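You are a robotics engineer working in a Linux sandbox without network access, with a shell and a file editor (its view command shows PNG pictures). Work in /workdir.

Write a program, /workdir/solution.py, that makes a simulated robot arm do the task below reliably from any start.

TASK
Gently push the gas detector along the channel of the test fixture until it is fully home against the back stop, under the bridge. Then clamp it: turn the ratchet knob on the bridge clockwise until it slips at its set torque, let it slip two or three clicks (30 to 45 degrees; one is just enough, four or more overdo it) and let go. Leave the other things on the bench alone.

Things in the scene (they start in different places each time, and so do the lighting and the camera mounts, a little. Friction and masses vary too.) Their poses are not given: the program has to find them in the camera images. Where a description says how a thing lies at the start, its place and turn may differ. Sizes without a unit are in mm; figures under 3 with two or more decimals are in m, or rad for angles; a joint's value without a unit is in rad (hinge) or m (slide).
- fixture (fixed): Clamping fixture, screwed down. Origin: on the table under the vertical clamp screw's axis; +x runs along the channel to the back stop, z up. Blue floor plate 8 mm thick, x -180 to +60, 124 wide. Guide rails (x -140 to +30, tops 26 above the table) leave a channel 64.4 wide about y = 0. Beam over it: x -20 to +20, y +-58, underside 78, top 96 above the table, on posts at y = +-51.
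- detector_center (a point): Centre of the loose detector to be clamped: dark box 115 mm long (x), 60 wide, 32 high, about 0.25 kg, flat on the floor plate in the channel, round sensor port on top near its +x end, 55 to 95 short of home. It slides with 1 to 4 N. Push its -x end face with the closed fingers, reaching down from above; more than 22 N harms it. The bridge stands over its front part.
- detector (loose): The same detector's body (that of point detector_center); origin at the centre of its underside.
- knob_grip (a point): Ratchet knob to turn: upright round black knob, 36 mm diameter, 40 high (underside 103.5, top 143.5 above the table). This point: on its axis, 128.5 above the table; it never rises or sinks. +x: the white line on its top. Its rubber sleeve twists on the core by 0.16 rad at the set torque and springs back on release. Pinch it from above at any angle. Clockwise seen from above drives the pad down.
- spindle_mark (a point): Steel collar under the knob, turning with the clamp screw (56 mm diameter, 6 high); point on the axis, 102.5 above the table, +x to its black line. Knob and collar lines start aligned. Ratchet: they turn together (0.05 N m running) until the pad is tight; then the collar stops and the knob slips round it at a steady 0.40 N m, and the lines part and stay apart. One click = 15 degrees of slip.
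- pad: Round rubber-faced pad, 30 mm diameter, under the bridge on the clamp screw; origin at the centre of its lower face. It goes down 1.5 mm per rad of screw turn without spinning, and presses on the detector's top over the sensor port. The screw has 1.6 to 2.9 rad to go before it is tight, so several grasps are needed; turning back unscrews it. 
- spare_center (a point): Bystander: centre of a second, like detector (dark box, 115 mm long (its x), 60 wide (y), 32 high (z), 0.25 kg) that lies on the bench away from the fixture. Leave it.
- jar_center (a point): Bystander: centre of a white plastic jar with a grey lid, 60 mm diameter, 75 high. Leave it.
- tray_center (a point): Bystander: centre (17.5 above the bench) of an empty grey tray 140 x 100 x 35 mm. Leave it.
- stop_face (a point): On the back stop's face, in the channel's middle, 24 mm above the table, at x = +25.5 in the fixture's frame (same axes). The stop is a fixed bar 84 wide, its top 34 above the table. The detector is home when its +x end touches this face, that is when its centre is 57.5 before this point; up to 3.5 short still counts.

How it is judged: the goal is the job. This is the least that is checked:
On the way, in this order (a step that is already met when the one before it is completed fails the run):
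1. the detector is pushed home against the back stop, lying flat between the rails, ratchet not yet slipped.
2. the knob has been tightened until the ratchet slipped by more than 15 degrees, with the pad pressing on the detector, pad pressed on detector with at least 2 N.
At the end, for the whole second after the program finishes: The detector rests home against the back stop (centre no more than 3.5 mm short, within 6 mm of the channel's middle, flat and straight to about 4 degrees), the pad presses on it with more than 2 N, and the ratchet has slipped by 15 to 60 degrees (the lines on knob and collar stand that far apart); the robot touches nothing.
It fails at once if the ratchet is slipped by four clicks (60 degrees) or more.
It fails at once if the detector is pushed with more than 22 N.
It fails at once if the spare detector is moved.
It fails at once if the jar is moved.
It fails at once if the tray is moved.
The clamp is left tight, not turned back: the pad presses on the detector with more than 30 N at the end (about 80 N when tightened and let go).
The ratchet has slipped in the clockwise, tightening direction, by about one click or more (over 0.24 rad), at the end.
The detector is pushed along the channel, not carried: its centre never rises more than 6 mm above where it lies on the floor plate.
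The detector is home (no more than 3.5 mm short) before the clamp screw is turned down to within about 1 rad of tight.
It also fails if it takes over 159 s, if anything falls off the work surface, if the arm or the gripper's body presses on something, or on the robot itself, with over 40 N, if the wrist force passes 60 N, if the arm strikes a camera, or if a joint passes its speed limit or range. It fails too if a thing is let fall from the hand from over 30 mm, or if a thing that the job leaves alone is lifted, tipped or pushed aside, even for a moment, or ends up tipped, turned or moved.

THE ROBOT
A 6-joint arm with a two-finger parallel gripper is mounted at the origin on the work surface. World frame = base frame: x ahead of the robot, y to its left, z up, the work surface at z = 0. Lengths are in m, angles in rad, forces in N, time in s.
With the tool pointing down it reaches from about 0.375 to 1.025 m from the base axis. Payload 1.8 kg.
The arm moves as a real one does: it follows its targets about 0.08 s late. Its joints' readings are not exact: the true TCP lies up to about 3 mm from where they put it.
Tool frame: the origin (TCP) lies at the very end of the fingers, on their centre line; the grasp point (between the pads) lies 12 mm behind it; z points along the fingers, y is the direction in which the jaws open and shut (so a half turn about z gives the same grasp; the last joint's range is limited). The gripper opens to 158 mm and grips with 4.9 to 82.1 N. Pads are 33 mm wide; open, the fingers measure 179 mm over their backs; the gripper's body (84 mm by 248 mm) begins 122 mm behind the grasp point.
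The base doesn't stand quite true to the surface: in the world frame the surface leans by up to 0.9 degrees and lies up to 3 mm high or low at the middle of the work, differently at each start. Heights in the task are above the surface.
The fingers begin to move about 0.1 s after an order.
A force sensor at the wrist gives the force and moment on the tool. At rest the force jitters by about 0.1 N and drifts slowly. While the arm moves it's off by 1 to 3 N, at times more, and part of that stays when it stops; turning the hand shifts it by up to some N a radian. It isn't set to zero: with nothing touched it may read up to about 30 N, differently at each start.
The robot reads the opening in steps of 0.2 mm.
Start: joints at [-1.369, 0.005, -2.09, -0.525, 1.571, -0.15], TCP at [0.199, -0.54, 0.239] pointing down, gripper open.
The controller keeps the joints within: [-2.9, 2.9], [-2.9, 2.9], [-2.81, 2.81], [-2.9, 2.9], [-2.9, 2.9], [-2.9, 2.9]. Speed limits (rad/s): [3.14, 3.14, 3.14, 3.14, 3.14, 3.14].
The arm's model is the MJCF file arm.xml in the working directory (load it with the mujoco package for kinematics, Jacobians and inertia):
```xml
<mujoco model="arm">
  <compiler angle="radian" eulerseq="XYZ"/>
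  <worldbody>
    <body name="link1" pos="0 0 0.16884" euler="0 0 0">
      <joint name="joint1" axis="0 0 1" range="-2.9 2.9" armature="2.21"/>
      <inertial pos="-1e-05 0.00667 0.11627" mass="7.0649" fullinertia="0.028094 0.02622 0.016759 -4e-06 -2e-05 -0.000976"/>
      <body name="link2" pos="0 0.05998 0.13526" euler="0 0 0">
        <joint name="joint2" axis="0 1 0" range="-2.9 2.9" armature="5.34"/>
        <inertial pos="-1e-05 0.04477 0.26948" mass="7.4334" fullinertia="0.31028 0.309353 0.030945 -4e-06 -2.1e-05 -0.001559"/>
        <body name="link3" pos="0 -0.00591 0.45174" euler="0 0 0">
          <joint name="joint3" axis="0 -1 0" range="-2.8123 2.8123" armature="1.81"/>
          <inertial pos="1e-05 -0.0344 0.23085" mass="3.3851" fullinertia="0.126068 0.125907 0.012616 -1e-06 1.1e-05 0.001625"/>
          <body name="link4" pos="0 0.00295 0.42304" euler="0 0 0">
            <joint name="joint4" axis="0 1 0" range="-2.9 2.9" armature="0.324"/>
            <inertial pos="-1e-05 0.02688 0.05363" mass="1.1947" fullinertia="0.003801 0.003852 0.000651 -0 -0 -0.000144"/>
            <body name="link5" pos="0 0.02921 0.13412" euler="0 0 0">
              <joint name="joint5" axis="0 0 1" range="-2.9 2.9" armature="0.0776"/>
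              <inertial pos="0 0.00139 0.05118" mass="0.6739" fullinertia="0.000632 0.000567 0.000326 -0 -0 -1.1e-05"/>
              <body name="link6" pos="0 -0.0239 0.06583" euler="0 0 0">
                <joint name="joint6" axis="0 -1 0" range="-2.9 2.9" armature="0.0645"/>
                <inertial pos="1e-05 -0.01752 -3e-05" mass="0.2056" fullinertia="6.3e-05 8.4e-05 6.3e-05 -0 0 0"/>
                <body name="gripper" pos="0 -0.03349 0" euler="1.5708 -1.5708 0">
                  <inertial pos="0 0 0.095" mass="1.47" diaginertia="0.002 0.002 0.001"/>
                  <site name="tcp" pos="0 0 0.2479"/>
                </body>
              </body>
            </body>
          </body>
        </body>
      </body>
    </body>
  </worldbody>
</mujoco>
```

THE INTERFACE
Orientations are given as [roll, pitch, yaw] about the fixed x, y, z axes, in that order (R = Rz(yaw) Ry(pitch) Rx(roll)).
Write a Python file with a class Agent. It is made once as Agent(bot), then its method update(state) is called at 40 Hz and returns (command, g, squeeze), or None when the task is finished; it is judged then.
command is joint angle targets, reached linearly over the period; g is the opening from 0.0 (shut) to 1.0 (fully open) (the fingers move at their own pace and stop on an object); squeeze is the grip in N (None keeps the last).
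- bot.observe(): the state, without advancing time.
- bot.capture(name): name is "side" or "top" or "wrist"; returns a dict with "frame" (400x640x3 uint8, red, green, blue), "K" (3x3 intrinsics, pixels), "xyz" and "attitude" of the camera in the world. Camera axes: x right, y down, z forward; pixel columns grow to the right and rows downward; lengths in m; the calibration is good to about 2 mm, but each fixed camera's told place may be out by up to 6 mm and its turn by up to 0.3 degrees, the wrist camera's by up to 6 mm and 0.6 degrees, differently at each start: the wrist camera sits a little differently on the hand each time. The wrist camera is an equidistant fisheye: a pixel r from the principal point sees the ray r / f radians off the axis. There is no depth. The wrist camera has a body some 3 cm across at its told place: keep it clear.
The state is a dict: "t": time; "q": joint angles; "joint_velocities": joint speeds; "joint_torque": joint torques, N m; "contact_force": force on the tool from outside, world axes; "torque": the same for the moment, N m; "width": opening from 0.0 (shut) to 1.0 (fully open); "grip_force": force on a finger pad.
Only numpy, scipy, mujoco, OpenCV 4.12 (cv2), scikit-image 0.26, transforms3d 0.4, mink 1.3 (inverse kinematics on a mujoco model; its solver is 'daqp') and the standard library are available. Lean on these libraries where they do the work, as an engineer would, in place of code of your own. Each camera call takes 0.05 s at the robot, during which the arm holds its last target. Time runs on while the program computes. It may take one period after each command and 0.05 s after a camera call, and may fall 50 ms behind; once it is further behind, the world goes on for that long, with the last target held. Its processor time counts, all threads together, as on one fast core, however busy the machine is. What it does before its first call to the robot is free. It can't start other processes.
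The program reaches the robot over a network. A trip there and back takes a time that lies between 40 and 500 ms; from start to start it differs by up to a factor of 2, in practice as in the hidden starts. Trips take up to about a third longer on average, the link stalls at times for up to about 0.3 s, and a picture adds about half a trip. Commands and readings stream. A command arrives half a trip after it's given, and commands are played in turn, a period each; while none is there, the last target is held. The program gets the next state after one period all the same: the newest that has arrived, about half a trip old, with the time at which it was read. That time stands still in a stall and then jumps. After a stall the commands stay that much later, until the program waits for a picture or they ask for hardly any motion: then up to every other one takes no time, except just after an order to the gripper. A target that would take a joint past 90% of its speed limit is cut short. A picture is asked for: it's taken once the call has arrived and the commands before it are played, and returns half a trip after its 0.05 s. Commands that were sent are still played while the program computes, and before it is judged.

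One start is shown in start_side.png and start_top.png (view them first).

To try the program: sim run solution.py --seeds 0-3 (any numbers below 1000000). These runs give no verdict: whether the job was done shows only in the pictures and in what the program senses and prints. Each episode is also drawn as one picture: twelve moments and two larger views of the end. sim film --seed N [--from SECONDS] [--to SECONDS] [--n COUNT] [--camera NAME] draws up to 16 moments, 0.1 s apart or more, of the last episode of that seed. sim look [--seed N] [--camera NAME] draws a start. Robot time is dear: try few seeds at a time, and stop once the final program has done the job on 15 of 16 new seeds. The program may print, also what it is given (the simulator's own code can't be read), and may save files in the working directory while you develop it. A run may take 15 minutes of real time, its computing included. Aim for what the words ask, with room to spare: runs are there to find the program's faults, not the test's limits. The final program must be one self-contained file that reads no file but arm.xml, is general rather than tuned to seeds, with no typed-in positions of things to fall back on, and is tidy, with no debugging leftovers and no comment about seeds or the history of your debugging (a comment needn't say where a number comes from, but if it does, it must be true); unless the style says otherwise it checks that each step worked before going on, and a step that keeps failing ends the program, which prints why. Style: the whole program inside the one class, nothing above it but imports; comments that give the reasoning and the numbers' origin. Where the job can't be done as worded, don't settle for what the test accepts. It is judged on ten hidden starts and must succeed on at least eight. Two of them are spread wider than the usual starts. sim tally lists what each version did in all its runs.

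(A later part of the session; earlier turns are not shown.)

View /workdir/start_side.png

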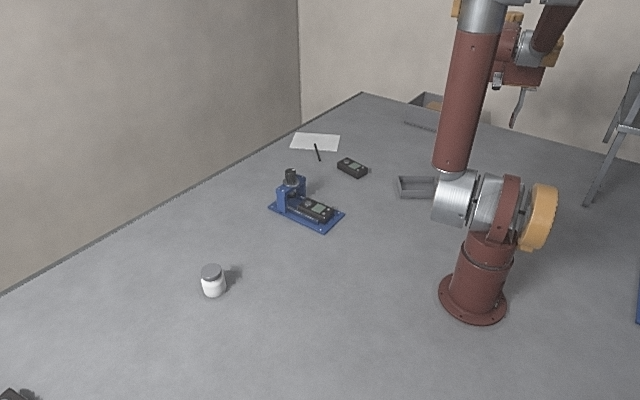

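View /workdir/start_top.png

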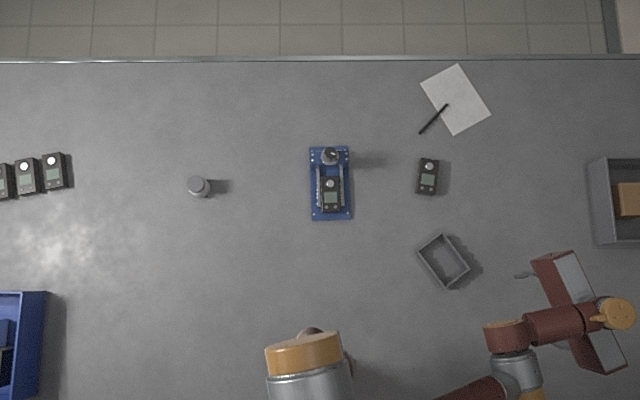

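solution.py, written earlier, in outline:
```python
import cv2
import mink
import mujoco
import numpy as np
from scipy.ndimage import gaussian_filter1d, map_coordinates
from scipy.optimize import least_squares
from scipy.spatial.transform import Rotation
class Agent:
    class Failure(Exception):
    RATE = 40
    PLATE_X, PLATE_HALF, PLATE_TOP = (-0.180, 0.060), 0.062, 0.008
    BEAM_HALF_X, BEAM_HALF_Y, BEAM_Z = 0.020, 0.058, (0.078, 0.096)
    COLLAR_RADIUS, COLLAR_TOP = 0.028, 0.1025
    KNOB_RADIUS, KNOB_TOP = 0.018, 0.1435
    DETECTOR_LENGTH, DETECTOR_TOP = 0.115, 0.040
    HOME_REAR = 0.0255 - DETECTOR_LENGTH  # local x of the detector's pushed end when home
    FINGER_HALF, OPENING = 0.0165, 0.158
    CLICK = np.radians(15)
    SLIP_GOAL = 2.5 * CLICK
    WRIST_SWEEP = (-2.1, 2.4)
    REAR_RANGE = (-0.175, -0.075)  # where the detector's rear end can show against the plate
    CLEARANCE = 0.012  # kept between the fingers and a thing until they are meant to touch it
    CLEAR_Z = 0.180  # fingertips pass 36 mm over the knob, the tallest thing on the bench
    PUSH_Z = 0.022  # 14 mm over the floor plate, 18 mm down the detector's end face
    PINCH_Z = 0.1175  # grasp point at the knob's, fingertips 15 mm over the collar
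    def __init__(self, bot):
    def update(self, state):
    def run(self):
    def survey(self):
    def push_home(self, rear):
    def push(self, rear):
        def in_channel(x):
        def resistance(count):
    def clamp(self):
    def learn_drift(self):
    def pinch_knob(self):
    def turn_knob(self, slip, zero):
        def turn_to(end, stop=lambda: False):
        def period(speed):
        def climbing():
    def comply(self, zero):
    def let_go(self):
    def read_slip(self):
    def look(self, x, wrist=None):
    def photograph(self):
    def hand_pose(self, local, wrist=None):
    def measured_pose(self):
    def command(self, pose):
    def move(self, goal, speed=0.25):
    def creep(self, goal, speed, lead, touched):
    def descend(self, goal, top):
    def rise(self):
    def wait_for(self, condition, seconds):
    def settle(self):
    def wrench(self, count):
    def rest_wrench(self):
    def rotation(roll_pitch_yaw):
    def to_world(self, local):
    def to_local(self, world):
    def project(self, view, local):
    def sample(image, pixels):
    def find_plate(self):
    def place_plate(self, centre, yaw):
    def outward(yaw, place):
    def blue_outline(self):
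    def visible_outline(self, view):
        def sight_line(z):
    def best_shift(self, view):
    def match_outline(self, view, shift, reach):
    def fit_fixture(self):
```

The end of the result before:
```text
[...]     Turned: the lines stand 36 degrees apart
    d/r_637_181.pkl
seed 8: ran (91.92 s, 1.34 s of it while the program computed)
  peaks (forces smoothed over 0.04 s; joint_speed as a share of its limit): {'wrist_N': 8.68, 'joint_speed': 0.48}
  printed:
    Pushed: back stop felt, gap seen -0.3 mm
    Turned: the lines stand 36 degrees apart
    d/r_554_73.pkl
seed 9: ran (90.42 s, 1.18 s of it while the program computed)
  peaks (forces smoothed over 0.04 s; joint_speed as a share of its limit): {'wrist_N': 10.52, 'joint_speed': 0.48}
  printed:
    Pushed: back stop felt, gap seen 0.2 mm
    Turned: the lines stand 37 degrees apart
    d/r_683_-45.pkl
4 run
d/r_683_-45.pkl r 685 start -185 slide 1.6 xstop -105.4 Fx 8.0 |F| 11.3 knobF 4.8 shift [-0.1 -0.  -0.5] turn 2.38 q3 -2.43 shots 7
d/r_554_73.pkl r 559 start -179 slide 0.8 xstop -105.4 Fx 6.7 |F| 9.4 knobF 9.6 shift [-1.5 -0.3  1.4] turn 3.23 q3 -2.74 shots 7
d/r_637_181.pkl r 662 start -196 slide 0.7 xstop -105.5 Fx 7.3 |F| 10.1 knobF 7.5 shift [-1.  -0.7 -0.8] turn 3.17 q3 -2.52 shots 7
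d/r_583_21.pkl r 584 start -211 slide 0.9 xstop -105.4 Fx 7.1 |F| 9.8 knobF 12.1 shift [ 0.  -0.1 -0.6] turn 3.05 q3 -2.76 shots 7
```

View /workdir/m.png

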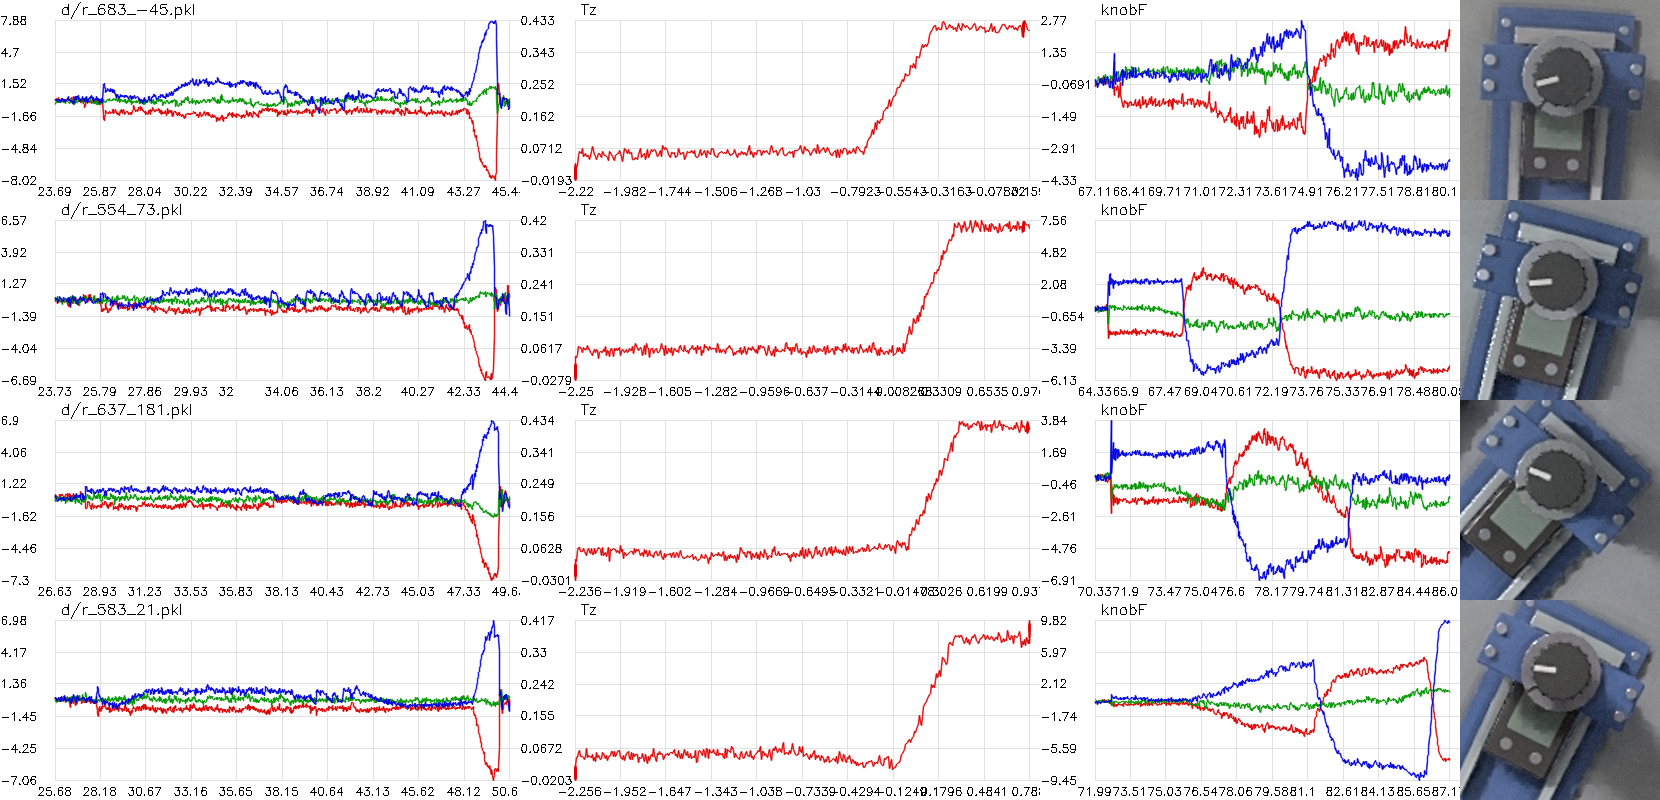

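```bash
cd /workdir; mv d/r_* old/; cat solution.py wrap.txt > dev2.py; cat >> dev2.py <<'E'
class Agent(Agent):
    n=0
    def turn_knob(s,slip,zero):
        s.n+=1
        if s.n==1: s.WRIST_SWEEP=(-2.1,-1.0)
        if s.n==2: slip=np.radians(24)
        yield from super().turn_knob(slip,zero)
        s.WRIST_SWEEP=(-2.1,2.4)
E
sim run dev2.py --seeds 10 | grep -v drawn
for s in $(seq 100 129); do sim look --seed $s --camera top; done | sed 's/picture: //' > looks.txt
cat > tt.py <<'E'
import numpy as np,cv2,pickle
from solution import Agent
v=pickle.load(open('d/p0.pkl','rb'))['top']
class B:
    def observe(s): return dict(t=0,q=np.array([-1.369,0.005,-2.09,-0.525,1.571,-0.15]))
    def capture(s,n): return v
A=Agent(B()); T=[]
for f in open('looks.txt').read().split():
    v['frame']=cv2.imread(f)[...,::-1].copy(); ok=A.find_plate()
    print(ok,'r %.3f bearing %.0f yaw %.0f'%(np.hypot(*A.fixture[:2]),np.degrees(np.arctan2(A.fixture[1],A.fixture[0])),np.degrees(A.fixture[5])),end=' | ')
    P=(A.to_world([[-.18,-.062,.008],[-.18,.062,.008],[.06,.062,.008],[.06,-.062,.008]])-v['xyz'])@A.rotation(v['attitude'])@v['K'].T; P=P[:,:2]/P[:,2:]
    im=cv2.imread(f); cv2.polylines(im,[P.round().astype(np.int32)],True,(0,0,255)); T.append(cv2.getRectSubPix(im,(200,200),tuple(P.mean(0))))
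cv2.imwrite('m.png',np.vstack([np.hstack(T[i:i+6]) for i in range(0,30,6)]))
print()
for r,yaw in ((0.48,0),(0.52,0.5),(0.55,-0.5),(0.8,0)):
    A=Agent(B()); A.fixture=np.array([r,0,0,0,0,yaw]); Q=[]
    for l in ([-.14,0,.18],[-.225,0,.18],[-.225,0,.022],[-.106,0,.022]):
        for _ in A.move(A.hand_pose(l)): Q.append(A.q)
        A.state['q']=A.q; print(r,l,A.q.round(2),'err %.2f'%(1000*np.linalg.norm(A.measured_pose()[:3]-A.pose[:3])))
    print('max speed',np.abs(np.diff(Q,axis=0)).max()*40)
E
python tt.py
```

View /workdir/m.png

```text
seed 10: ran (138.91 s, 0.81 s of it while the program computed)
  peaks (forces smoothed over 0.04 s; joint_speed as a share of its limit): {'wrist_N': 11.89, 'joint_speed': 0.48}
  printed:
    Pushed: back stop felt, gap seen -0.0 mm
    Turned: the lines stand 1 degrees apart
    Turned: the lines stand 24 degrees apart
    Turned: the lines stand 36 degrees apart
    d/r_620_-108.pkl
1 run
True r 0.635 bearing -4 yaw -16 | True r 0.709 bearing 5 yaw 1 | True r 0.639 bearing -4 yaw -7 | True r 0.648 bearing -11 yaw 11 | True r 0.666 bearing -2 yaw -14 | True r 0.691 bearing 4 yaw -4 | True r 0.594 bearing -12 yaw -2 | True r 0.614 bearing 3 yaw 7 | True r 0.607 bearing 9 yaw -8 | True r 0.637 bearing 17 yaw -5 | True r 0.686 bearing 0 yaw -1 | True r 0.554 bearing -7 yaw 4 | True r 0.642 bearing 8 yaw -17 | True r 0.612 bearing -5 yaw 3 | True r 0.698 bearing -17 yaw 1 | True r 0.567 bearing -10 yaw 10 | True r 0.635 bearing 4 yaw 15 | True r 0.651 bearing -17 yaw -6 | True r 0.629 bearing 8 yaw -6 | True r 0.613 bearing 6 yaw -13 | True r 0.685 bearing -4 yaw 4 | True r 0.668 bearing 1 yaw 3 | True r 0.561 bearing 0 yaw -9 | True r 0.543 bearing -9 yaw -12 | True r 0.627 bearing -4 yaw 8 | True r 0.569 bearing 7 yaw -11 | True r 0.641 bearing 7 yaw 16 | True r 0.627 bearing -9 yaw 12 | True r 0.643 bearing -2 yaw -5 | True r 0.637 bearing -14 yaw 13 | 
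0.48 [-0.14, 0, 0.18] [-0.23 -0.47 -2.53 -0.37  1.54 -0.23] err 0.00
0.48 [-0.225, 0, 0.18] [-0.23 -0.44 -2.43  0.01  1.48 -0.2 ] err 0.00
0.48 [-0.225, 0, 0.022] [-0.23 -0.01 -2.66 -0.65  1.48 -0.2 ] err 0.00
0.48 [-0.106, 0, 0.022] [-0.23  0.22 -2.76 -1.4   1.57 -0.23] err 0.00
max speed 1.17930814411503
0.52 [-0.14, 0, 0.18] [-0.38 -0.34 -2.53 -0.62  1.57 -0.88] err 0.00
0.52 [-0.225, 0, 0.18] [-0.55 -0.47 -2.53 -0.37  1.54 -1.05] err 0.00
0.52 [-0.225, 0, 0.022] [-0.55  0.1  -2.74 -1.15  1.54 -1.05] err 0.00
0.52 [-0.106, 0, 0.022] [-0.32  0.28 -2.63 -1.34  1.57 -0.82] err 0.00
max speed 1.0387782316288696
0.55 [-0.14, 0, 0.18] [-0.04 -0.25 -2.47 -0.65  1.57  0.46] err 0.00
0.55 [-0.225, 0, 0.18] [ 0.07 -0.44 -2.57 -0.53  1.57  0.57] err 0.00
0.55 [-0.225, 0, 0.022] [ 0.07  0.19 -2.76 -1.36  1.57  0.57] err 0.00
0.55 [-0.106, 0, 0.022] [-0.08  0.31 -2.56 -1.3   1.57  0.42] err 0.00
max speed 1.0709635673248297
0.8 [-0.14, 0, 0.18] [-0.13  0.26 -1.96 -0.65  1.57 -0.13] err 0.00
0.8 [-0.225, 0, 0.18] [-0.15  0.09 -2.17 -0.69  1.57 -0.15] err 0.00
0.8 [-0.225, 0, 0.022] [-0.15  0.44 -2.27 -1.14  1.57 -0.15] err 0.00
0.8 [-0.106, 0, 0.022] [-0.12  0.59 -1.96 -0.98  1.57 -0.12] err 0.00
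max speed 0.5680408630807809
```

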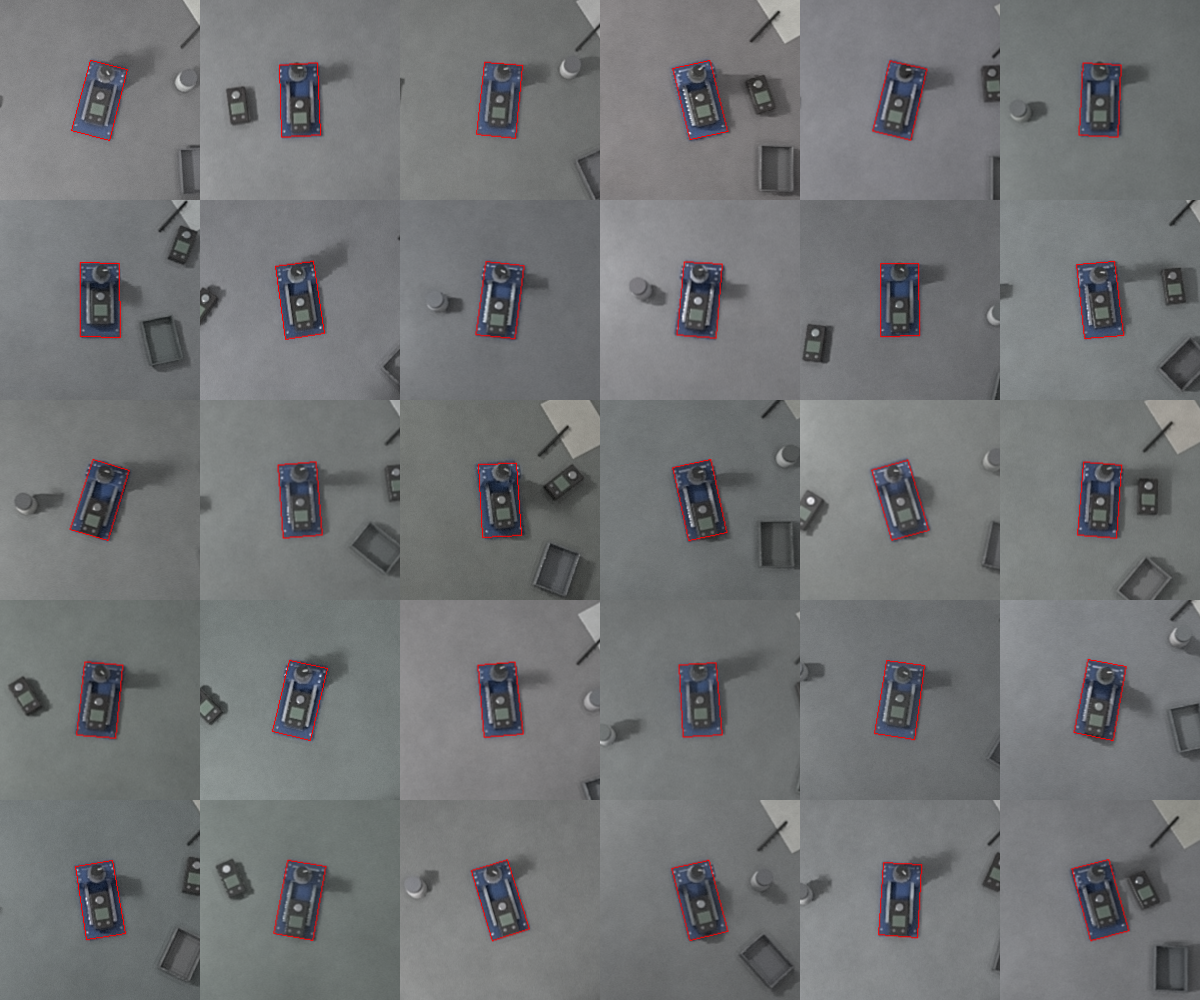

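```bash
cd /workdir; sed -n 1,400p solution.py; awk 'length>120' solution.py; python -m pyflakes solution.py 2>&1 | head
```

```text
import cv2
import mink
import mujoco
import numpy as np
from scipy.ndimage import gaussian_filter1d, map_coordinates
from scipy.optimize import least_squares
from scipy.spatial.transform import Rotation


class Agent:
    """Pushes the detector home, then tightens the ratchet knob until it has slipped 2.5 clicks.

    The job is one generator (run) that yields once per control period. Lengths are in m and
    angles in rad; "local" coordinates are those of the fixture's frame.
    """

    class Failure(Exception):
        """A step that could not be done; it ends the program."""

    RATE = 40

    # Sizes from the task's description.
    PLATE_X, PLATE_HALF, PLATE_TOP = (-0.180, 0.060), 0.062, 0.008
    BEAM_HALF_X, BEAM_HALF_Y, BEAM_Z = 0.020, 0.058, (0.078, 0.096)
    COLLAR_RADIUS, COLLAR_TOP = 0.028, 0.1025
    KNOB_RADIUS, KNOB_TOP = 0.018, 0.1435
    DETECTOR_LENGTH, DETECTOR_TOP = 0.115, 0.040
    HOME_REAR = 0.0255 - DETECTOR_LENGTH  # local x of the detector's pushed end when home
    FINGER_HALF, OPENING = 0.0165, 0.158
    CLICK = np.radians(15)

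    SLIP_GOAL = 2.5 * CLICK
    # The last joint's travel in one grasp, inside its +-2.9. It covers 2.9 rad of screw, the
    # sleeve's twist and the slip, so a further grasp is needed only if that falls short.
    WRIST_SWEEP = (-2.1, 2.4)
    REAR_RANGE = (-0.175, -0.075)  # where the detector's rear end can show against the plate
    CLEARANCE = 0.012  # kept between the fingers and a thing until they are meant to touch it
    CLEAR_Z = 0.180  # fingertips pass 36 mm over the knob, the tallest thing on the bench
    PUSH_Z = 0.022  # 14 mm over the floor plate, 18 mm down the detector's end face
    PINCH_Z = 0.1175  # grasp point at the knob's, fingertips 15 mm over the collar

    def __init__(self, bot):
        self.bot = bot
        self.arm = mink.Configuration(mujoco.MjModel.from_xml_path("arm.xml"))
        self.tcp_task = mink.FrameTask("tcp", "site", position_cost=1.0, orientation_cost=1.0)
        self.edges = self.blue_outline()
        self.fixture = np.zeros(6)  # origin in the world; roll, pitch, yaw
        self.mount = np.zeros(6)  # error of the wrist camera's told pose, in its own axes
        self.views = []
        self.state = bot.observe()
        self.readings = []  # rows: wrist angle, force, moment
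        self.drift = np.zeros((1, 6))  # the force sensor's zero, as a polynomial in the wrist angle
        self.q = np.array(self.state["q"])
        self.pose = self.measured_pose()  # commanded: TCP, tilt about world x and y, yaw
        self.opening, self.squeeze = 1.0, 20.0
        self.steps = self.run()

    def update(self, state):
        # In a stall the same reading comes again; it must not count twice in an average.
        if state["t"] > self.state["t"] or not self.readings:
            self.readings.append(np.r_[state["q"][5], state["contact_force"], state["torque"]])
        self.state = state
        try:
            next(self.steps)
        except StopIteration:
            return None
        return self.q, self.opening, self.squeeze

    # ---------------------------------------------------------------- the job

    def run(self):
        try:
            rear = yield from self.survey()
            yield from self.push_home(rear)
            yield from self.clamp()
        except self.Failure as failure:
            print(f"Stopped: {failure}")
            yield from self.let_go()

    def survey(self):
        """Locates the fixture; returns the local x of the detector's rear end."""
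        if not any(self.find_plate() for _ in range(3)):
            raise self.Failure("the top camera shows no blue floor plate")
        # The camera stands behind the detector's front edge, so that it sees that edge and not the face.
        view = yield from self.look(-0.075)
        # Two views half a turn apart about the knob's axis cancel the camera's mounting error there.
        for wrist in (np.pi / 2, -np.pi / 2):
            yield from self.move(self.hand_pose([0, 0, self.CLEAR_Z], wrist))
            yield from self.photograph()
        for attempt in range(3):
            if attempt:
                view = yield from self.look(-0.075 - 0.015 * attempt)
            # Either end may be hidden: the front by the bridge, the rear by overhanging the plate.
            # Starting too far back does no harm, so the farther of the two estimates is taken.
            front = self.detector_end(view, 1, -0.110, -0.012)
            rear = self.detector_end(view, -1, *self.REAR_RANGE)
            rears = [x - length for x, length in ((front, self.DETECTOR_LENGTH), (rear, 0)) if x is not None]
            if rears:
                return min(rears)
        raise self.Failure("no detector is seen in the channel")

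    def push_home(self, rear):
        """Pushes until the back stop has been felt and a picture confirms that the detector is home."""
        for _ in range(3):
            felt_stop = yield from self.push(rear)
            for eye in (0.005, 0.020, 0.035):
                view = yield from self.look(self.HOME_REAR + eye)
                rear = self.detector_end(view, -1, *self.REAR_RANGE)
                if rear is not None:
                    break
            else:
                raise self.Failure("the detector's rear end is not seen in the channel after the push")
            short = self.HOME_REAR - rear
            print(f"Pushed: back stop {'felt' if felt_stop else 'not felt'}, gap seen {1000 * short:.1f} mm")
            if felt_stop and short < 0.0025:  # the 3.5 mm allowed, less about a pixel
                return
        raise self.Failure("the detector does not go home")

    def push(self, rear):
        """One push from behind `rear` with shut fingers; returns whether it met the back stop."""
        def in_channel(x):
            return self.hand_pose([x, 0, self.PUSH_Z])

        def resistance(count):
            return (zero - self.wrench(count))[:3] @ self.rotation(self.fixture[3:])[:, 0]

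        start = rear - self.FINGER_HALF - self.CLEARANCE
        home = self.HOME_REAR - self.FINGER_HALF
        self.opening, self.squeeze = 0.0, 20.0
        yield from self.move(self.hand_pose([start, 0, self.CLEAR_Z]))
        felt_stop = False
        if (yield from self.descend(in_channel(start), self.DETECTOR_TOP)):
            zero = yield from self.rest_wrench()
            # Sliding takes up to 4 N and the moving sensor errs by up to 3 N: 9 N means a jam.
            if not (yield from self.creep(in_channel(home - 0.006), 0.008, 0.006, lambda: resistance(3) > 9)):
                # Against the stop the force was measured to rise by about 8 N per mm of target. At
                # 0.7 mm/s even a second's delay adds under 6 N, which keeps it well below 22 N.
                limit = max(resistance(20), 1.0) + 3.5
                felt_stop = yield from self.creep(in_channel(home + 0.005), 0.0007, 0.0012,
                                                  lambda: resistance(4) > limit)
            # Backing off first keeps the rising fingers from dragging the detector's end up.
            reached = self.to_local(self.measured_pose()[:3])[0]
            yield from self.move(in_channel(reached - 0.008), speed=0.03)
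        yield from self.rise()
        return felt_stop

    def clamp(self):
        """Grasps and turns until the lines on knob and collar stand two to three clicks apart."""
        yield from self.learn_drift()
        slip = 0.0
        for _ in range(4):
            zero = yield from self.pinch_knob()
            if zero is not None:
                yield from self.turn_knob(self.SLIP_GOAL - slip, zero)
            yield from self.let_go()
            slip = yield from self.read_slip()
            print(f"Turned: the lines stand {np.degrees(slip):.0f} degrees apart")
            if slip >= 4 * self.CLICK:
                raise self.Failure("the ratchet has slipped too far, which cannot be undone")
            if slip >= 2 * self.CLICK:
                return
        raise self.Failure("the ratchet has not slipped by two clicks after four grasps")

    def learn_drift(self):
        """Winds the wrist back in the air over the knob and learns how the sensor's zero follows it.

        The moment's zero was seen to wander by more than the set torque over such a sweep, but
        smoothly and the same way each time.
        """
        yield from self.move(self.hand_pose([0, 0, self.CLEAR_Z], self.WRIST_SWEEP[1] + 0.3))
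        yield from self.settle()
        first = len(self.readings)
        yield from self.move(self.hand_pose([0, 0, self.CLEAR_Z], self.WRIST_SWEEP[0]))
        yield from self.settle()
        rows = np.array(self.readings[first:])
        self.drift = np.polyfit(rows[:, 0], rows[:, 1:], 6)

    def pinch_knob(self):
        """Grips the knob; returns the wrench read just before, or None if the grasp missed."""
        self.opening, self.squeeze = 2 * (self.KNOB_RADIUS + self.CLEARANCE) / self.OPENING, 10.0
        yield from self.move(self.hand_pose([0, 0, self.CLEAR_Z], self.WRIST_SWEEP[0]))
        if not (yield from self.descend(self.hand_pose([0, 0, self.PINCH_Z], self.WRIST_SWEEP[0]), self.KNOB_TOP)):
            return None
        zero = yield from self.rest_wrench()
        # The grip grows in stages while the hand centres itself. The set torque needs 11 N of
        # friction on each pad (0.40 N m over 36 mm), which 45 N gives down to a coefficient of 0.25.
        self.opening = 0.0
        for squeeze, seconds in ((10.0, 1.5), (25.0, 0.5), (45.0, 1.5)):
            self.squeeze = squeeze
            for _ in range(int(seconds * self.RATE)):
                yield from self.comply(zero)
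        on_knob = abs(self.state["width"] * self.OPENING - 2 * self.KNOB_RADIUS) < 0.005
        return zero if on_knob else None

    def turn_knob(self, slip, zero):
        """Turns clockwise until the ratchet has slipped by `slip`, or the wrist's sweep ends.

        The torque stays at 0.05 N m while the screw runs, climbs while the pad and the sleeve
        load up, and is level again, at 0.40 N m, from where the slip begins. Its readings are
        paired with the wrist angles read with them, so the link's delay does not enter.
        """
        angles, torques = [], []

        def turn_to(end, stop=lambda: False):
            while self.q[5] < min(end, self.WRIST_SWEEP[1]) and not stop():
                # 0.3 rad/s, and never so far ahead of the readings that the slip could be overdone.
                yield from period(0.3 if self.q[5] - self.state["q"][5] < 0.25 else 0.0)

        def period(speed):
            self.pose[5] -= speed / self.RATE
            yield from self.comply(zero)
            angles.append(self.state["q"][5])
            torques.append((self.wrench(3) - zero)[5])

        def climbing():
            return torques[-1] > 0.225  # midway between the running and the set torque

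        yield from period(0.0)
        yield from turn_to(np.inf, climbing)
        if climbing():
            # The slip begins later than this, so turning `slip` further cannot be too much.
            first = len(angles) - 1
            yield from turn_to(angles[first] + slip)
            for _ in range(self.RATE):
                yield from period(0.0)
            # The climb was measured at about 1 N m per rad: 0.03 N m below the level is 0.03 rad before the slip.
            level = np.median(torques[first:])
            onset = angles[first + np.argmax(np.array(torques[first:]) > level - 0.03)] + 0.03
            yield from turn_to(onset + slip)
        yield from self.settle()

    def comply(self, zero):
        """One period of giving way to the knob's force, which centres the hand on the knob's axis."""
        force = (self.wrench(3) - zero)[:3]
        if np.linalg.norm(force) > 40:
            raise self.Failure("the knob pushes the hand aside too hard")
        # 0.04 mm/s per N against 8 N/mm settles in about 3 s, slow enough for a second's delay.
        self.pose[:3] += 0.00004 * force / self.RATE
        yield from self.command(self.pose)

    def let_go(self):
        if self.opening == 0 and self.state["width"] > 0.1:
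            self.opening = min(self.state["width"] + 2 * self.CLEARANCE / self.OPENING, 1.0)
            yield from self.wait_for(lambda: self.state["width"] > self.opening - 0.02, 3.0)
        yield from self.rise()

    def read_slip(self):
        """The angle by which the knob's line stands clockwise of the collar's.

        Two pictures must agree, because a misreading would have the knob turned too far.
        """
        readings = []
        for wrist in (0.5, -0.3, -1.1, 1.3):
            view = yield from self.look(0, wrist)
            knob, white = self.line_angle(view, self.KNOB_TOP, (0.007, 0.015), 1)
            # From straight above, the knob hides the collar out to a radius of about 21 mm.
            collar, black = self.line_angle(view, self.COLLAR_TOP, (0.0225, 0.0265), -1)
            if min(white, black) > 12:  # grey levels; the lines were seen to reach 35 and more
                slip = (collar - knob + np.pi) % (2 * np.pi) - np.pi
                for earlier in readings:
                    if abs(slip - earlier) < self.CLICK / 2 and slip > -self.CLICK / 2:
                        return (slip + earlier) / 2
                readings.append(slip)
        raise self.Failure("the lines on the knob and collar cannot be read")

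    def look(self, x, wrist=None):
        """Photographs the fixture with the wrist camera straight above the local point (x, 0)."""
        pose = self.hand_pose([x, 0, self.CLEAR_Z], wrist)
        # The camera's told place is 65 mm ahead of the fingers and 18 mm to their right.
        pose[:3] -= self.rotation([0, 0, pose[5]]) @ [0.065, -0.018, 0]
        self.opening = 1.0
        yield from self.move(pose)
        return (yield from self.photograph())

    def photograph(self):
        for _ in range(3):
            yield from self.settle()
            view = self.bot.capture("wrist")
            if self.add_view(view):
                return view
        raise self.Failure("the wrist camera's picture does not fit the fixture")

    # ---------------------------------------------------------------- motion

    def hand_pose(self, local, wrist=None):
        """Pose with the TCP at a local point and the hand upright on the fixture. The pads lie along
        the channel, unless `wrist` gives the last joint's approximate angle (positive is clockwise)."""
        up = self.rotation(self.fixture[3:])[:, 2]
        if wrist is None:
            yaw = self.outward(self.fixture[5], self.fixture[:2])
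        else:
            yaw = np.arctan2(self.fixture[1], self.fixture[0]) - wrist
        return np.r_[self.to_world(local), -up[1], up[0], yaw]

    def measured_pose(self):
        self.arm.update(np.array(self.state["q"]))
        tcp = self.arm.get_transform_frame_to_world("tcp", "site").as_matrix()
        return np.r_[tcp[:3, 3], tcp[1, 2], -tcp[0, 2], np.arctan2(tcp[1, 0], tcp[0, 0])]

    def command(self, pose):
        """Sends one period's joint targets for a pose."""
        self.pose = pose
        # Inside 0.375 from the base the elbow cannot fold enough for an upright hand. Leaning the
        # hand outwards (the wrist's pitch joint is 0.281 above the TCP) keeps the wrist that far out.
        radius = np.hypot(*pose[:2])
        lean = np.arcsin(max(0.375 - radius, 0) / 0.281) * np.array([-pose[1], pose[0]]) / radius
        attitude = Rotation.from_rotvec([*(pose[3:5] + lean), 0]).as_matrix() @ self.rotation([np.pi, 0, pose[5]])
        self.tcp_task.set_target(mink.SE3.from_rotation_and_translation(mink.SO3.from_matrix(attitude), pose[:3]))
        self.arm.update(self.q)
        for _ in range(2):
            self.arm.integrate_inplace(mink.solve_ik(self.arm, [self.tcp_task], 1.0, "daqp", 1e-9), 1.0)
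        self.q = self.arm.q
        yield

    def move(self, goal, speed=0.25):
        """A straight move in free space that starts and ends smoothly; `speed` is its peak."""
        start = self.pose
        travel = max(np.linalg.norm(goal[:3] - start[:3]) / speed, abs(goal[5] - start[5]) / 1.6)
        periods = int(self.RATE * (0.3 + np.pi / 2 * travel))
        for share in (1 - np.cos(np.linspace(0, np.pi, periods + 1)[1:])) / 2:
            yield from self.command(start + share * (goal - start))

    def creep(self, goal, speed, lead, touched):
        """A slow straight move that ends early, returning True, as soon as touched() holds.

        Commands already sent cannot be recalled, so the target never gets more than `lead` ahead
        of the newest reading: that bounds the overshoot however slow the link is.
        """
        start = self.pose
        length = np.linalg.norm(goal[:3] - start[:3])
        direction = (goal[:3] - start[:3]) / length
        sent, waited = 0.0, 0
        while waited < 1.5 * self.RATE:
            if touched():
                return True
            reached = (self.measured_pose()[:3] - start[:3]) @ direction
            if reached > length - 0.0005 and sent >= length:
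                break
            if sent < length and sent - reached < lead:
                sent, waited = min(sent + speed / self.RATE, length), 0
            else:
                waited += 1
            yield from self.command(start + (goal - start) * sent / length)
        return False

    def descend(self, goal, top):
        """Goes down to a pose, slowly from just above the height `top`; False if it meets an obstacle."""
        yield from self.move(np.r_[goal[:2], self.fixture[2] + top + self.CLEARANCE, goal[3:]], speed=0.15)
        zero = yield from self.rest_wrench()
        # 8 N is well clear of the moving sensor's error of up to 3 N.
        return not (yield from self.creep(goal, 0.010, 0.005, lambda: (self.wrench(3) - zero)[2] > 8))

    def rise(self):
        yield from self.move(np.r_[self.pose[:2], max(self.pose[2], self.CLEAR_Z), self.pose[3:]], speed=0.15)

    def wait_for(self, condition, seconds):
        for _ in range(int(seconds * self.RATE)):
            if condition():
                return
            yield

    def settle(self):
        """Waits until the readings show the arm at its target, then 0.3 s for it to stop swaying."""
        yield from self.wait_for(lambda: np.abs(self.state["q"] - self.q).max() < 0.002, 2.0)
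        yield from self.wait_for(lambda: False, 0.3)

    def wrench(self, count):
        """Mean force and moment of the last `count` readings, less the drift with the wrist angle."""
        rows = np.array(self.readings[-count:])
        return (rows[:, 1:] - np.polyval(self.drift, rows[:, :1])).mean(0)

    def rest_wrench(self):
        """The sensor's reading at rest with nothing touched, to serve as its zero."""
        yield from self.settle()
        yield from self.wait_for(lambda: False, 0.3)
        return self.wrench(12)

    # ---------------------------------------------------------------- geometry

    @staticmethod
    def rotation(roll_pitch_yaw):
        return Rotation.from_euler("xyz", roll_pitch_yaw).as_matrix()

    def to_world(self, local):
        return self.fixture[:3] + np.asarray(local) @ self.rotation(self.fixture[3:]).T

    def to_local(self, world):
        return (world - self.fixture[:3]) @ self.rotation(self.fixture[3:])

    def project(self, view, local):
        """Pixels (column, row) of local points in a picture of the equidistant fisheye."""
        told = (self.to_world(local) - view["xyz"]) @ self.rotation(view["attitude"])
        ray = (told - self.mount[:3]) @ self.rotation(self.mount[3:])
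        off_axis = np.hypot(ray[..., :1], ray[..., 1:2]) + 1e-12
        scale = np.arctan2(off_axis, ray[..., 2:]) / off_axis
        return view["K"][:2, 2] + view["K"][0, 0] * scale * ray[..., :2]

    @staticmethod
    def sample(image, pixels):
        return map_coordinates(image, [pixels[..., 1], pixels[..., 0]], order=1, mode="nearest")
```

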